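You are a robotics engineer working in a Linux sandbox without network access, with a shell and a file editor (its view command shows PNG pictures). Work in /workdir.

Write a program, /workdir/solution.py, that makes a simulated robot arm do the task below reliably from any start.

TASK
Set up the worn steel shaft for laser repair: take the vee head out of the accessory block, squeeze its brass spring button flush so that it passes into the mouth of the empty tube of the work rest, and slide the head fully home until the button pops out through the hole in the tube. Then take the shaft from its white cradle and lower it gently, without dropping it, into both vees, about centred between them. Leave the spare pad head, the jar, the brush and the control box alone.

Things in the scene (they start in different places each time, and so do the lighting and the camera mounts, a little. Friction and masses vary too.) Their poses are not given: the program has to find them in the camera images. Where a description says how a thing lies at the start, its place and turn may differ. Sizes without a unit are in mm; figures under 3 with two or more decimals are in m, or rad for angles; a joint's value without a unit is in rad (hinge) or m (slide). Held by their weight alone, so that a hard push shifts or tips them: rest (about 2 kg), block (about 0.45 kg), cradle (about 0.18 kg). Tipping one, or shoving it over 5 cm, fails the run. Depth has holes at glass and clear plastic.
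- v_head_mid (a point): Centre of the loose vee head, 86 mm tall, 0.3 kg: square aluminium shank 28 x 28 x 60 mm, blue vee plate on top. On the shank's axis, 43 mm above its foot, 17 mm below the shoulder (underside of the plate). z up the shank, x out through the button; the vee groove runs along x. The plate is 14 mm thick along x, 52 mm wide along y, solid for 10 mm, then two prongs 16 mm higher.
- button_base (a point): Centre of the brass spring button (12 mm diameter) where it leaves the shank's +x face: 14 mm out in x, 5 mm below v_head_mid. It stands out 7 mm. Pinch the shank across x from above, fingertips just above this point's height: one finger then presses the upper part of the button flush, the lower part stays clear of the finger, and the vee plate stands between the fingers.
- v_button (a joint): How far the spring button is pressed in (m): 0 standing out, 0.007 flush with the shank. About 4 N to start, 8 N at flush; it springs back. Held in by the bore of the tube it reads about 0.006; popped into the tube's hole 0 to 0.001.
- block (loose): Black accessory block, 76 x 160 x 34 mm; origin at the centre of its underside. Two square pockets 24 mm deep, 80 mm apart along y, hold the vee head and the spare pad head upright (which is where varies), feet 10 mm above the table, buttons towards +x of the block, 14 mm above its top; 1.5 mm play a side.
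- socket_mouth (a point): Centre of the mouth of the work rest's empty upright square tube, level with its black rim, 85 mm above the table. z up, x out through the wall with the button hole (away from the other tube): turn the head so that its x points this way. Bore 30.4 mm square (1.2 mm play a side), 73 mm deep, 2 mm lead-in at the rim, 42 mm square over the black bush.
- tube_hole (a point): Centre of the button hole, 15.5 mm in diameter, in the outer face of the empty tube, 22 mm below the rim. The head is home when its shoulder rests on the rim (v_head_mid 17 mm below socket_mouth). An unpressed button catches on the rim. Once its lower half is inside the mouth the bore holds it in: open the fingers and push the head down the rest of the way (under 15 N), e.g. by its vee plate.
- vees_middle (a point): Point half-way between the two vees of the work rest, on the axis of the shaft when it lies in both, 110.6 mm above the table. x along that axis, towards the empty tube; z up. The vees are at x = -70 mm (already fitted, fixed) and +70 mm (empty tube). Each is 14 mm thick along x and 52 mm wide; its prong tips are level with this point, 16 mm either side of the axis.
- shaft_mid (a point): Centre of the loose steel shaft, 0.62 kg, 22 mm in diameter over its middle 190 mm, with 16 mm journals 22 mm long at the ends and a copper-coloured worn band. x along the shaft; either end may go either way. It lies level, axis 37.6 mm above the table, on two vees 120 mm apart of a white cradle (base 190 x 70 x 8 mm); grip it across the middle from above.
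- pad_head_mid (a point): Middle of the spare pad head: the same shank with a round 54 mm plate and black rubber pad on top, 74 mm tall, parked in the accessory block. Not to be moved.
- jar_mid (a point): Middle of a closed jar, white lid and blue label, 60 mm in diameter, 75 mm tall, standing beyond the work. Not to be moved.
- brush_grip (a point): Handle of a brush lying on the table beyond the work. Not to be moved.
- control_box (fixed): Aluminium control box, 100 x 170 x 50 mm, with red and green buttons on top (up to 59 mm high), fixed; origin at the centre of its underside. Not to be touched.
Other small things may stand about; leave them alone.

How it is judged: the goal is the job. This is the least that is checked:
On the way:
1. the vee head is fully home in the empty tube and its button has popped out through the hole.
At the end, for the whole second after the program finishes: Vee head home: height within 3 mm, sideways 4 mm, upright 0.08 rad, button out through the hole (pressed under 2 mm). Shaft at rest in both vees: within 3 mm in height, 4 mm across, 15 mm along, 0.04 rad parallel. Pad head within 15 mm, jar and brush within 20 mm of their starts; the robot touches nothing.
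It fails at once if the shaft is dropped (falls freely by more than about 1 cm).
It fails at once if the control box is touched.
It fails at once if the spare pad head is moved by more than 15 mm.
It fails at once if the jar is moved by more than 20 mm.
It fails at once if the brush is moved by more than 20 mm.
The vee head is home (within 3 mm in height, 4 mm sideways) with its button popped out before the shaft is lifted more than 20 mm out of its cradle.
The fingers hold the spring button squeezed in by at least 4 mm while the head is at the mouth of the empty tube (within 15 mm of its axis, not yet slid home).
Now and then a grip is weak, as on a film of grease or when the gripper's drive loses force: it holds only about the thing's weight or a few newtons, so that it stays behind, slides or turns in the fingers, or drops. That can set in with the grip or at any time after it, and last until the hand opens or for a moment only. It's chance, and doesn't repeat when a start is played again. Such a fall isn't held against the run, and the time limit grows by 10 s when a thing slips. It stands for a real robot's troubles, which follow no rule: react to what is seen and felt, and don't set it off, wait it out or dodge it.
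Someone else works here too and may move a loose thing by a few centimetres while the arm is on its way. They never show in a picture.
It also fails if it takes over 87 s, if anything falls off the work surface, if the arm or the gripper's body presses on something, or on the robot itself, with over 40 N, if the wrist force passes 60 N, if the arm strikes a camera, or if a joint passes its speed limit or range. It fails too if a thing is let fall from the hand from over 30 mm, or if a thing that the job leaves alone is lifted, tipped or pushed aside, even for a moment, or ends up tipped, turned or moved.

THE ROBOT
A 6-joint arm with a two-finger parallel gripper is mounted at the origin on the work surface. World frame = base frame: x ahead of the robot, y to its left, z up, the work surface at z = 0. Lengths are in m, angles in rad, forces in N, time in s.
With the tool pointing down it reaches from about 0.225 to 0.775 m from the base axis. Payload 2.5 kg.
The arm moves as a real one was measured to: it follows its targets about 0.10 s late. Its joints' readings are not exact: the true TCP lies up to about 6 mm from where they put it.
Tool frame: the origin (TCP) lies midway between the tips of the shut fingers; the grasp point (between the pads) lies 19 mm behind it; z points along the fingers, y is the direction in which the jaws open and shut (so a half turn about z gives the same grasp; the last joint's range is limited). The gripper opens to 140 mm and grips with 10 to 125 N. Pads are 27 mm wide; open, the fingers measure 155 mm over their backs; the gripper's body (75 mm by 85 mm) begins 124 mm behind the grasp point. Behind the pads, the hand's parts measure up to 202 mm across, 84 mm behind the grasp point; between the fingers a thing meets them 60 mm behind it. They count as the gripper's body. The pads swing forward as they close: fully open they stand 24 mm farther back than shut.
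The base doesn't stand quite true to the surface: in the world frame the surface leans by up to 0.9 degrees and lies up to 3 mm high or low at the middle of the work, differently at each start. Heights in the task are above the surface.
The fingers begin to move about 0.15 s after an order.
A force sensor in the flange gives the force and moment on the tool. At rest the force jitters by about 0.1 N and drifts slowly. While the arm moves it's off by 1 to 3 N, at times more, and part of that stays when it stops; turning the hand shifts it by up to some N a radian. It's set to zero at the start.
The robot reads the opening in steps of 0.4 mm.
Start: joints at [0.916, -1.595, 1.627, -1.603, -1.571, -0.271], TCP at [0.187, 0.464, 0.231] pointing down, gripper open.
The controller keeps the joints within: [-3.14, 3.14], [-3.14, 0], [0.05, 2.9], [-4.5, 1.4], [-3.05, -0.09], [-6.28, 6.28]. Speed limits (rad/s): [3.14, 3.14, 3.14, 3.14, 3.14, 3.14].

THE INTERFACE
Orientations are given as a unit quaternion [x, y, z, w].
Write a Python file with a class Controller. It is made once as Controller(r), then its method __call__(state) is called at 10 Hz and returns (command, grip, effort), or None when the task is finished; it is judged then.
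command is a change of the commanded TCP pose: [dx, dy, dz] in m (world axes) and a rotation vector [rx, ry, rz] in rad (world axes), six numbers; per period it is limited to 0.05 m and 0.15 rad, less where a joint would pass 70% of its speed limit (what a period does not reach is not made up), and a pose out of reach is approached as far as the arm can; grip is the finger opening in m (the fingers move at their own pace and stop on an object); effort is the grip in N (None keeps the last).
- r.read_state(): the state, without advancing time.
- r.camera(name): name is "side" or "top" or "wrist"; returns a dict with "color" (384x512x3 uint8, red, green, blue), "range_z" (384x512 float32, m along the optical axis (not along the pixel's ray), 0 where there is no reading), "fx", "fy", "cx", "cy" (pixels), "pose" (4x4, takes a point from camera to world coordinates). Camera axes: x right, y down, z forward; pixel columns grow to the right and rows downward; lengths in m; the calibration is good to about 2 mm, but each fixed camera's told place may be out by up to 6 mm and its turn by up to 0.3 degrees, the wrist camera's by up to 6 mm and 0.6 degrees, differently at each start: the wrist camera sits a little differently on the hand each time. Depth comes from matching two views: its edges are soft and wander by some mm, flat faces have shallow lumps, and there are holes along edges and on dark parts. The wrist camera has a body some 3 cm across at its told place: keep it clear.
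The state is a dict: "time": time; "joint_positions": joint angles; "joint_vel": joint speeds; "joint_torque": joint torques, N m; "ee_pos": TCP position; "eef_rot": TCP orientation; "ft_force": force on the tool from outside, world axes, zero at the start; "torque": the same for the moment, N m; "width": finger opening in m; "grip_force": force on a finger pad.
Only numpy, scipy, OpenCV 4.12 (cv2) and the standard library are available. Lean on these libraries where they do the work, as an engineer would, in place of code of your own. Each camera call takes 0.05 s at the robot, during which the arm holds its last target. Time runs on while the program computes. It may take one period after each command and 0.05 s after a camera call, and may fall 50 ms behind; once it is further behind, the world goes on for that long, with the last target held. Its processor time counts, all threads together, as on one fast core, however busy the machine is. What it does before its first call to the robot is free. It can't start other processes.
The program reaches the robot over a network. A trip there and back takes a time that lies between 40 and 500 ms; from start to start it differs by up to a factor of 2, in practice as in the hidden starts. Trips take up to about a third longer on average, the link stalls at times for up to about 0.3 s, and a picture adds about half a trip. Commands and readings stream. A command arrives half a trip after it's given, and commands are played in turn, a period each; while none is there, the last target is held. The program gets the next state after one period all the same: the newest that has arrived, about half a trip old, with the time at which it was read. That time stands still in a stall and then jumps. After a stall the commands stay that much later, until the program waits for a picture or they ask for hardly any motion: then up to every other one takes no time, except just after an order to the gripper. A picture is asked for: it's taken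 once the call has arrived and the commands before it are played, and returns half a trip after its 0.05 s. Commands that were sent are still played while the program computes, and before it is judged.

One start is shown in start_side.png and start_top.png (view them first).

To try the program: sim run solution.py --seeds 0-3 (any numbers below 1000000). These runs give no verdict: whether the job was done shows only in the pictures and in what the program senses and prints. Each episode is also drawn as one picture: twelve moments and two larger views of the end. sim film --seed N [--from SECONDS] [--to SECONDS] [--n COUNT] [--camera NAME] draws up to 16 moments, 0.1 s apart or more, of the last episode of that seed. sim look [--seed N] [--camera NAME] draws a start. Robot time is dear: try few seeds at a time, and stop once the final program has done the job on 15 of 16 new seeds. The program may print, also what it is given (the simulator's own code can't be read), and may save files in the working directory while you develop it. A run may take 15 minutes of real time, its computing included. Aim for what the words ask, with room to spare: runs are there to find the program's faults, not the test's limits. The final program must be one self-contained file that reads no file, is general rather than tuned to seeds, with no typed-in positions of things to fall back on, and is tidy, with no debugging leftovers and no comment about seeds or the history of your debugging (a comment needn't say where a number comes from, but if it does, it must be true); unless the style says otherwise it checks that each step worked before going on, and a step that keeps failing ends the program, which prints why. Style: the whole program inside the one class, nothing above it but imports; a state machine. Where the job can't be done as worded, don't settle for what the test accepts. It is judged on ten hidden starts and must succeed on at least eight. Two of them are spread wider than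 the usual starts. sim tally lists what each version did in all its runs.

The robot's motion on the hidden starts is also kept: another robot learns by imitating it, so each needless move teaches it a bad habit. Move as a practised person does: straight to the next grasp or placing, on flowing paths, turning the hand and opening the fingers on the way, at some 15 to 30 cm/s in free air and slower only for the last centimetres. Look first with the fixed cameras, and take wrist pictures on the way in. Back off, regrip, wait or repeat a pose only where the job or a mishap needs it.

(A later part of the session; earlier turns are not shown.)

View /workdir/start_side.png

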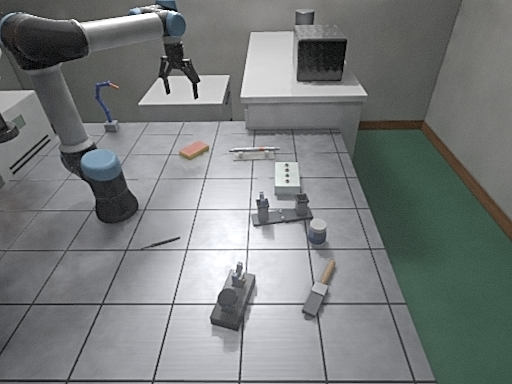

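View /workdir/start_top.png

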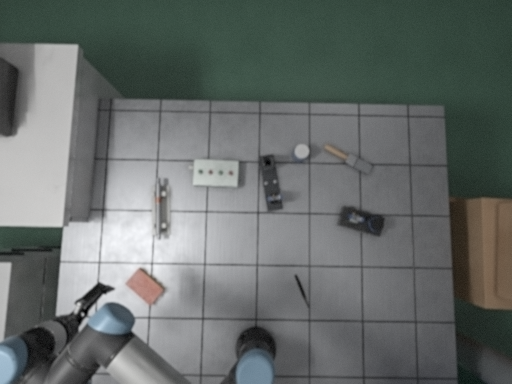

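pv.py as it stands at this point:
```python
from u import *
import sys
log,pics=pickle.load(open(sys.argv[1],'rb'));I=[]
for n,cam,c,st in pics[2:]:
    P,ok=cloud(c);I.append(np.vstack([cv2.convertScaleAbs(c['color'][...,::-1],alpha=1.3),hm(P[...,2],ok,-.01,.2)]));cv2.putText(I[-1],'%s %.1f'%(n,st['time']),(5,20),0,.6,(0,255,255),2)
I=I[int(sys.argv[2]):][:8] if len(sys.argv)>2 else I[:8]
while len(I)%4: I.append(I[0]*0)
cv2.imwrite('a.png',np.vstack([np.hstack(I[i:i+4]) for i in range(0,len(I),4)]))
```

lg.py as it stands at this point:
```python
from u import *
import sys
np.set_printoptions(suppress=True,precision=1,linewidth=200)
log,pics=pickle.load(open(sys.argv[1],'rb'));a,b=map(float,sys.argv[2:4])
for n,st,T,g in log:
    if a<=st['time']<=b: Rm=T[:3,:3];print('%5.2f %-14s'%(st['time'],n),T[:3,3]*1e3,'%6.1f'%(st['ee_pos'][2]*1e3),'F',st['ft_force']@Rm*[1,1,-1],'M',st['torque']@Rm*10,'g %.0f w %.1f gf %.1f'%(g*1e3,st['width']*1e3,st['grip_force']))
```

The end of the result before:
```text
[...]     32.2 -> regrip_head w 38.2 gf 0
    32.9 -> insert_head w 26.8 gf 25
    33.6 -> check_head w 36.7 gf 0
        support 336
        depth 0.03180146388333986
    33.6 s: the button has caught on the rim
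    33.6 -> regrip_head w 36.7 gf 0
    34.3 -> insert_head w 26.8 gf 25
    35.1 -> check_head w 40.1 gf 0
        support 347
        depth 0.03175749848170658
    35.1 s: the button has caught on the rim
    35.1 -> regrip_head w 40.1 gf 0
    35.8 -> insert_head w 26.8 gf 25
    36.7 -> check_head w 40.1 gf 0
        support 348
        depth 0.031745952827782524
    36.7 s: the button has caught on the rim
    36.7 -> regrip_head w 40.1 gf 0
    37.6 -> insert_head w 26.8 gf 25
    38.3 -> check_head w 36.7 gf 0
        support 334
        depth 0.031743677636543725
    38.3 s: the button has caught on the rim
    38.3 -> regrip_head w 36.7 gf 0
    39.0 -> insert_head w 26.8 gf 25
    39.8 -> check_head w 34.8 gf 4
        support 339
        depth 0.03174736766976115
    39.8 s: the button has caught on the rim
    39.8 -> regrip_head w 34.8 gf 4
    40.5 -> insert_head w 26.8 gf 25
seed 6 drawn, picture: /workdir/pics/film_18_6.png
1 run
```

```bash
cd /workdir; python3 pv.py d/r3918948.pk 2; grep -n "" o6.txt | sed -n 15,45p;  python3 lg.py d/r3918948.pk 13 14.5; python3 lg.py d/r3918948.pk 29.5 33.7;python3 lg.py d/r12851993.pk 7.4 10.3
```

View /workdir/pics/film_18_6.png

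```text
15:        fit block_shape xyw [-5.8  3.6 -0. ] [ 0.  -0.  -4.1] 
16:        search rest 0.71 [ 2.8  7.5 -8.8]
17:        fit rest_shape xyw [-1.6 -0.1 -0. ] [ 0.   0.  -0.6] 
18:        fit head_shape xyz [ 0.  0. -0.] [ 0.  0. -0.] 
19:        support 0
20:        depth None
21:        fit head_shape xy [ 0. -0. -0.] [-0. -0.  0.] 
22:        support 0
23:    10.2 -> inspect_head w 60.1 gf 0
24:        fit head_shape xyzrpw [2.5 9.1 6.3] [10.9 -2.3 -2.3] 
25:        fit head_shape xyzrpw [ 0.4 -2.4  3.7] [-0.8  0.9  4.3] 
26:        fit head_shape xyzrpw [-16.2 -20.1  -2.2] [-12.7  13.3  12.4] 
27:        fit head_shape xyzrpw [ 24.6 -25.4   0.9] [-19.6 -16.    8.1] 
28:        fit head_shape xyzrpw [ 2.6  6.7 14. ] [21.8 -5.6  1.9] 
29:        support 324
30:        support 179
31:        support 256
32:        support 235
33:        support 310
34:        support 324
35:        button [np.int64(0), np.int64(7)] 13
36:    11.3 -> grasp_head w 110.0 gf 0
37:    13.5 -> carry_head w 28.4 gf 22
38:    14.4 -> aim_head w 0.0 gf 0
39:    14.4 s: the head has slipped out of the fingers
40:    14.4 -> find_head w 0.0 gf 0
41:        search block 0.93 [6.9 0.8 0.1]
42:        fit block_shape xyw [-6.7 -0.7  0. ] [ 0.  -0.  -4.2] 
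43:        search rest 0.67 [ 0.  -3.6 -0.1]
44:        fit rest_shape xyw [-0.1  0.8  0. ] [  0.   0. -10.] 
45:        fit head_shape xyz [ 0. -0.  0.] [ 0. -0. -0.] 
13.06 grasp_head     [545.3 177.3  14.1]   19.9 F [ 0.3 -2.7 -1.6] M [0.3 4.1 0.4] g 0 w 60.1 gf 0.0
13.17 grasp_head     [545.3 177.3  14.1]   15.6 F [ 0.8 -2.4 -0.9] M [0.2 4.1 0.5] g 0 w 60.1 gf 0.0
13.28 grasp_head     [545.3 177.3  14.1]   14.1 F [ 0.3 -3.1 -0.7] M [0.3 4.  0.6] g 0 w 60.1 gf 0.0
13.38 grasp_head     [545.3 177.3  14.1]   14.1 F [ 0.7  0.8 -0.3] M [-13.1   5.1   0.3] g 0 w 37.8 gf 1.9
13.48 carry_head     [545.3 177.3  17.5]   14.5 F [-0.3 -3.1  3.2] M [-0.2  0.7  0.7] g 0 w 28.4 gf 22.4
13.58 carry_head     [545.3 177.3  26.6]   14.5 F [-0.2 -3.   3.2] M [-0.1  0.7  0.9] g 0 w 28.4 gf 22.4
13.68 carry_head     [545.3 177.3  36.7]   14.4 F [ 0.3 -2.2 -2.5] M [-2.   4.4  0.7] g 0 w 26.8 gf 27.0
13.78 carry_head     [545.3 177.3  51.8]   16.6 F [ 0.9 -2.5 -3.3] M [-1.6  5.2  0.6] g 0 w 27.2 gf 17.8
13.88 carry_head     [545.3 177.3  73.3]   23.1 F [ 0.  -2.5 -2.8] M [-1.8  4.8  0.6] g 0 w 27.2 gf 15.5
13.98 carry_head     [545.3 177.3  99.9]   33.7 F [ 2.1 -1.2 -4.3] M [-12.1   4.5   0.1] g 0 w 26.5 gf 2.7
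14.08 carry_head     [545.3 177.3  99.9]   47.4 F [ 1.4 -3.4 -3.3] M [0.5 5.  0.7] g 0 w 0.0 gf 0.0
14.17 carry_head     [545.3 177.3  99.9]   63.3 F [ 1.2 -2.7 -0.9] M [0.2 4.6 0.7] g 0 w 0.0 gf 0.0
14.28 carry_head     [545.3 177.3  99.9]   88.9 F [-1.  -3.9  2.7] M [1.1 2.3 0.5] g 0 w 0.0 gf 0.0
14.38 find_head      [545.3 177.3  99.9]   99.5 F [ 0.5 -3.5 -0.3] M [0.8 3.2 0.5] g 60 w 0.0 gf 0.0
14.48 find_head      [545.3 177.3  99.9]  100.0 F [ 0.9 -3.1 -1. ] M [0.7 3.5 0.4] g 60 w 0.0 gf 0.0
29.60 insert_head    [572.   89.5  99.8]  111.0 F [ 1.3 -2.8 -3.4] M [0.4 0.6 0.3] g 0 w 27.6 gf 22.8
29.70 insert_head    [572.   89.6  95.9]  107.1 F [ 1.3 -3.8 -3.5] M [0.5 0.4 0.5] g 0 w 27.6 gf 22.8
29.80 insert_head    [571.9  89.6  92. ]  103.2 F [ 1.1 -3.8 -3.5] M [0.5 0.5 0.4] g 0 w 27.6 gf 22.8
29.89 insert_head    [571.8  89.6  88.1]   99.7 F [ 2.  -3.7 -3.3] M [0.5 0.4 0.3] g 0 w 27.6 gf 22.8
30.00 insert_head    [571.8  89.6  85.9]   95.4 F [ 1.6 -3.5 -3. ] M [0.5 0.6 0.3] g 0 w 27.6 gf 22.8
30.10 insert_head    [572.   89.6  93.3]   92.3 F [  5.  -10.8  26.2] M [25.3 10.6  0.7] g 0 w 27.6 gf 25.1
30.19 insert_head    [572.   89.6  93.3]   91.3 F [  4.4 -10.9  37.2] M [24.3  6.7  2. ] g 0 w 27.6 gf 19.9
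30.30 insert_head    [572.   89.6  93.3]   90.6 F [-0.4 -2.7 13.4] M [-4.6 -5.8  1. ] g 40 w 27.2 gf 20.9
30.40 insert_head    [572.   89.6  93.3]   92.3 F [ 1.4 -3.9 -3.1] M [0.9 0.9 0.4] g 40 w 26.8 gf 21.6
30.50 insert_head    [572.   89.6  93.3]   92.9 F [ 1.6 -3.3 -3.7] M [0.6 0.7 0.3] g 40 w 26.8 gf 21.6
30.59 regrip_head    [572.3  88.6  92.7]   92.9 F [ 1.9 -4.4 -3.8] M [2.  0.6 0.7] g 50 w 32.9 gf 4.6
30.84 regrip_head    [572.3  88.6  92.7]   93.2 F [ 1.7 -3.2 -0.2] M [0.7 0.4 0.3] g 0 w 40.1 gf 0.0
31.01 regrip_head    [572.3  88.6  92.7]   93.2 F [ 1.6 -3.6 -0.1] M [0.6 0.4 0.3] g 0 w 40.1 gf 0.0
31.11 regrip_head    [572.3  88.6  92.7]   93.1 F [ 1.8 -3.4 -0. ] M [0.8 0.7 0.3] g 0 w 40.1 gf 0.0
31.20 regrip_head    [572.3  88.6  92.7]   92.7 F [ 1.6 -3.5 -0.1] M [0.8 0.4 0.3] g 0 w 48.8 gf 0.0
31.31 regrip_head    [572.3  88.6  92.7]   92.7 F [  2.4 -12.8   7.8] M [33.9  0.8  1.5] g 0 w 38.2 gf 4.7
31.40 insert_head    [572.3  88.6  90.5]   93.0 F [ 1.7 -3.7  3.8] M [ 1.5 -0.1  0.3] g 0 w 26.8 gf 25.2
31.50 insert_head    [572.2  88.6  88.2]   93.0 F [ 1.8 -3.8  3.9] M [1.5 0.1 0.5] g 0 w 26.8 gf 25.2
31.59 insert_head    [572.2  88.6  87. ]   93.0 F [ 1.7 -3.9  3.6] M [1.4 0.  0.2] g 0 w 26.8 gf 25.2
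31.71 insert_head    [572.7  88.5  93.7]   92.7 F [ 3.8 -9.2 18.2] M [19.9  7.6  0.6] g 0 w 26.8 gf 26.6
31.80 insert_head    [572.7  88.5  93.7]   92.2 F [  6.4 -15.   39. ] M [37.9 15.4  0.7] g 0 w 26.8 gf 28.5
31.91 insert_head    [572.7  88.5  93.7]   91.8 F [  8.6 -19.5  57. ] M [53.3 22.1  0.6] g 40 w 26.8 gf 30.2
32.01 insert_head    [572.7  88.5  93.7]   92.5 F [ 2.1 -4.1 14.7] M [0.9 0.6 0.2] g 40 w 26.8 gf 26.2
32.11 insert_head    [572.7  88.5  93.7]   93.4 F [ 1.5 -3.7 -2.7] M [0.7 0.5 0.4] g 40 w 26.8 gf 24.5
32.21 regrip_head    [572.3  88.6  92.7]   93.4 F [ 1.6 -4.4 -0.3] M [1.9 0.7 0.5] g 50 w 38.2 gf 0.0
32.49 regrip_head    [572.3  88.6  92.7]   93.7 F [ 1.6 -3.4  0.1] M [0.7 0.3 0.3] g 0 w 40.1 gf 0.0
32.60 regrip_head    [572.3  88.6  92.7]   93.4 F [ 1.7 -3.9  0.2] M [0.7 0.4 0.4] g 0 w 40.1 gf 0.0
32.70 regrip_head    [572.3  88.6  92.7]   92.8 F [ 1.5 -3.7 -0.1] M [0.8 0.3 0.4] g 0 w 49.1 gf 0.0
32.80 regrip_head    [572.3  88.6  92.7]   92.7 F [ 1.5 -3.5  0.1] M [0.6 0.5 0.5] g 0 w 38.2 gf 0.0
32.90 insert_head    [572.3  88.6  90.5]   93.0 F [ 1.6 -3.5  3.9] M [ 1.  -0.3  0.3] g 0 w 26.8 gf 25.1
33.00 insert_head    [572.2  88.6  88.2]   93.0 F [ 1.9 -3.6  3.9] M [ 1.2 -0.1  0.4] g 0 w 26.8 gf 25.1
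33.10 insert_head    [572.7  88.5  93.7]   92.7 F [ 4.  -8.8 18.1] M [19.5  7.5  0.4] g 0 w 26.8 gf 26.5
33.19 insert_head    [572.7  88.5  93.7]   92.2 F [  6.7 -14.7  39. ] M [38.1 15.6  0.6] g 0 w 26.8 gf 28.4
33.30 insert_head    [572.7  88.5  93.7]   92.6 F [ 2.4 -5.7 13.4] M [6.4 2.4 0.3] g 40 w 26.8 gf 25.9
33.40 insert_head    [572.7  88.5  93.7]   93.4 F [ 1.7 -3.6 -3. ] M [0.5 0.4 0.3] g 40 w 26.8 gf 24.4
33.50 insert_head    [572.7  88.5  93.7]   93.4 F [ 1.3 -3.3 -2.8] M [0.1 0.2 0.4] g 40 w 26.8 gf 24.5
33.60 regrip_head    [572.3  88.6  92.6]   93.4 F [ 1.3 -4.7 -0.7] M [2.7 0.4 0.4] g 50 w 36.7 gf 0.0
 7.42 insert_head    [626.2 161.1 103.2]  113.8 F [-1.  -2.3 -2.9] M [ 1.1 -0.8  0.1] g 0 w 26.8 gf 22.2
 7.51 insert_head    [626.1 161.1  99.4]  110.3 F [-0.8 -1.6 -3. ] M [ 0.9 -0.7  0.1] g 0 w 26.8 gf 22.2
 7.62 insert_head    [626.1 161.2  95.6]  106.4 F [-1.6 -2.3 -3.3] M [ 1.1 -1.   0.2] g 0 w 26.8 gf 22.2
 7.72 insert_head    [626.  161.2  91.8]  102.7 F [-1.1 -2.1 -3.2] M [ 1.3 -1.   0.3] g 0 w 26.8 gf 22.2
 7.81 insert_head    [626.  161.3  88. ]   99.2 F [-0.8 -2.  -3.2] M [ 1.  -0.7  0.2] g 0 w 26.8 gf 22.2
 7.92 insert_head    [626.3 161.2  97. ]   96.0 F [-0.2 -5.8 17. ] M [11.8  2.7 -0. ] g 0 w 26.8 gf 24.0
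 8.02 insert_head    [626.3 161.2  97. ]   94.2 F [  0.5 -14.   35.5] M [38.7  2.4  0.3] g 0 w 26.8 gf 26.6
 8.10 insert_head    [626.3 161.2  97. ]   93.5 F [ 0.  -9.1 32.1] M [20.9  1.2  0.4] g 40 w 26.8 gf 28.1
 8.10 insert_head    [626.3 161.2  97. ]   93.5 F [ 0.  -9.1 32.1] M [20.9  1.2  0.4] g 40 w 26.8 gf 28.1
 8.32 insert_head    [626.3 161.2  97. ]   96.9 F [-1.3  1.6 -4. ] M [-11.1  -1.5   0.2] g 40 w 26.8 gf 24.1
 8.41 insert_head    [626.3 161.2  97. ]   96.9 F [-1.2  1.3 -3.8] M [-10.3  -1.6   0.1] g 40 w 26.8 gf 24.1
 8.52 regrip_head    [626.3 161.2  95.3]   96.9 F [-0.9 -1.7 -0.2] M [ 0.8 -0.8  0.1] g 50 w 39.7 gf 0.0
 8.88 regrip_head    [626.  161.3  91.4]   97.0 F [-0.8 -1.7 -0.1] M [ 0.8 -0.7  0.1] g 50 w 40.1 gf 0.0
 8.97 regrip_head    [626.  161.3  89.7]   96.5 F [-1.1 -1.8  0.1] M [ 0.9 -0.8  0.1] g 50 w 40.1 gf 0.0
 9.07 regrip_head    [626.  161.3  89.7]   94.4 F [-1.  -1.8  0.7] M [ 0.8 -0.7  0. ] g 0 w 49.1 gf 0.0
 9.18 regrip_head    [626.  161.3  89.7]   91.3 F [-0.8 -1.8  0.6] M [ 1.2 -0.9  0.1] g 0 w 49.9 gf 0.0
 9.28 regrip_head    [626.  161.3  89.7]   89.8 F [-1.1 -1.9  0.5] M [ 1.3 -1.  -0. ] g 0 w 49.9 gf 0.0
 9.28 regrip_head    [626.  161.3  89.7]   89.8 F [-1.1 -1.9  0.5] M [ 1.3 -1.  -0. ] g 0 w 49.9 gf 0.0
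 9.47 insert_head    [625.9 161.3  88.2]   89.5 F [-1.1 -0.4 -3. ] M [-4.6 -1.1  0. ] g 0 w 26.8 gf 26.2
 9.57 insert_head    [625.9 161.3  86.9]   89.5 F [-0.9 -0.6 -2.8] M [-3.6 -1.   0.1] g 0 w 26.8 gf 26.2
 9.68 insert_head    [625.9 161.4  85.5]   89.4 F [-0.8 -0.6 -2.8] M [-3.6 -1.2  0.2] g 0 w 26.8 gf 26.2
 9.78 insert_head    [625.9 161.4  84.3]   89.1 F [-1.2 -0.8 -2.6] M [-3.2 -1.   0.1] g 0 w 26.8 gf 26.2
 9.88 insert_head    [625.9 161.4  84.3]   87.9 F [-0.9 -0.3 -2.7] M [-4.8 -1.1  0.2] g 40 w 26.8 gf 26.2
 9.97 insert_head    [625.9 161.4  84.3]   86.6 F [-1.3  0.1 -2.9] M [-6.1 -1.1  0.2] g 40 w 26.8 gf 26.2
10.08 insert_head    [625.9 161.4  84.3]   85.1 F [-1.4  0.4 -2.6] M [-7.3 -1.1 -0. ] g 40 w 26.8 gf 26.2
10.18 insert_head    [625.9 161.4  84.3]   84.3 F [-1.2  1.  -2.6] M [-8.7 -1.1 -0.1] g 40 w 26.8 gf 26.2
10.27 approach_shaft [625.9 161.4  87.6]   84.2 F [-0.8 -2.8 -0.3] M [ 2.  -0.6  0.1] g 50 w 34.8 gf 0.0
Traceback (most recent call last):
  File "/workdir/pv.py", line 8, in <module>
    cv2.imwrite('a.png',np.vstack([np.hstack(I[i:i+4]) for i in range(0,len(I),4)]))
                        ~~~~~~~~~^^^^^^^^^^^^^^^^^^^^^^^^^^^^^^^^^^^^^^^^^^^^^^^^^^
ValueError: need at least one array to concatenate
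```

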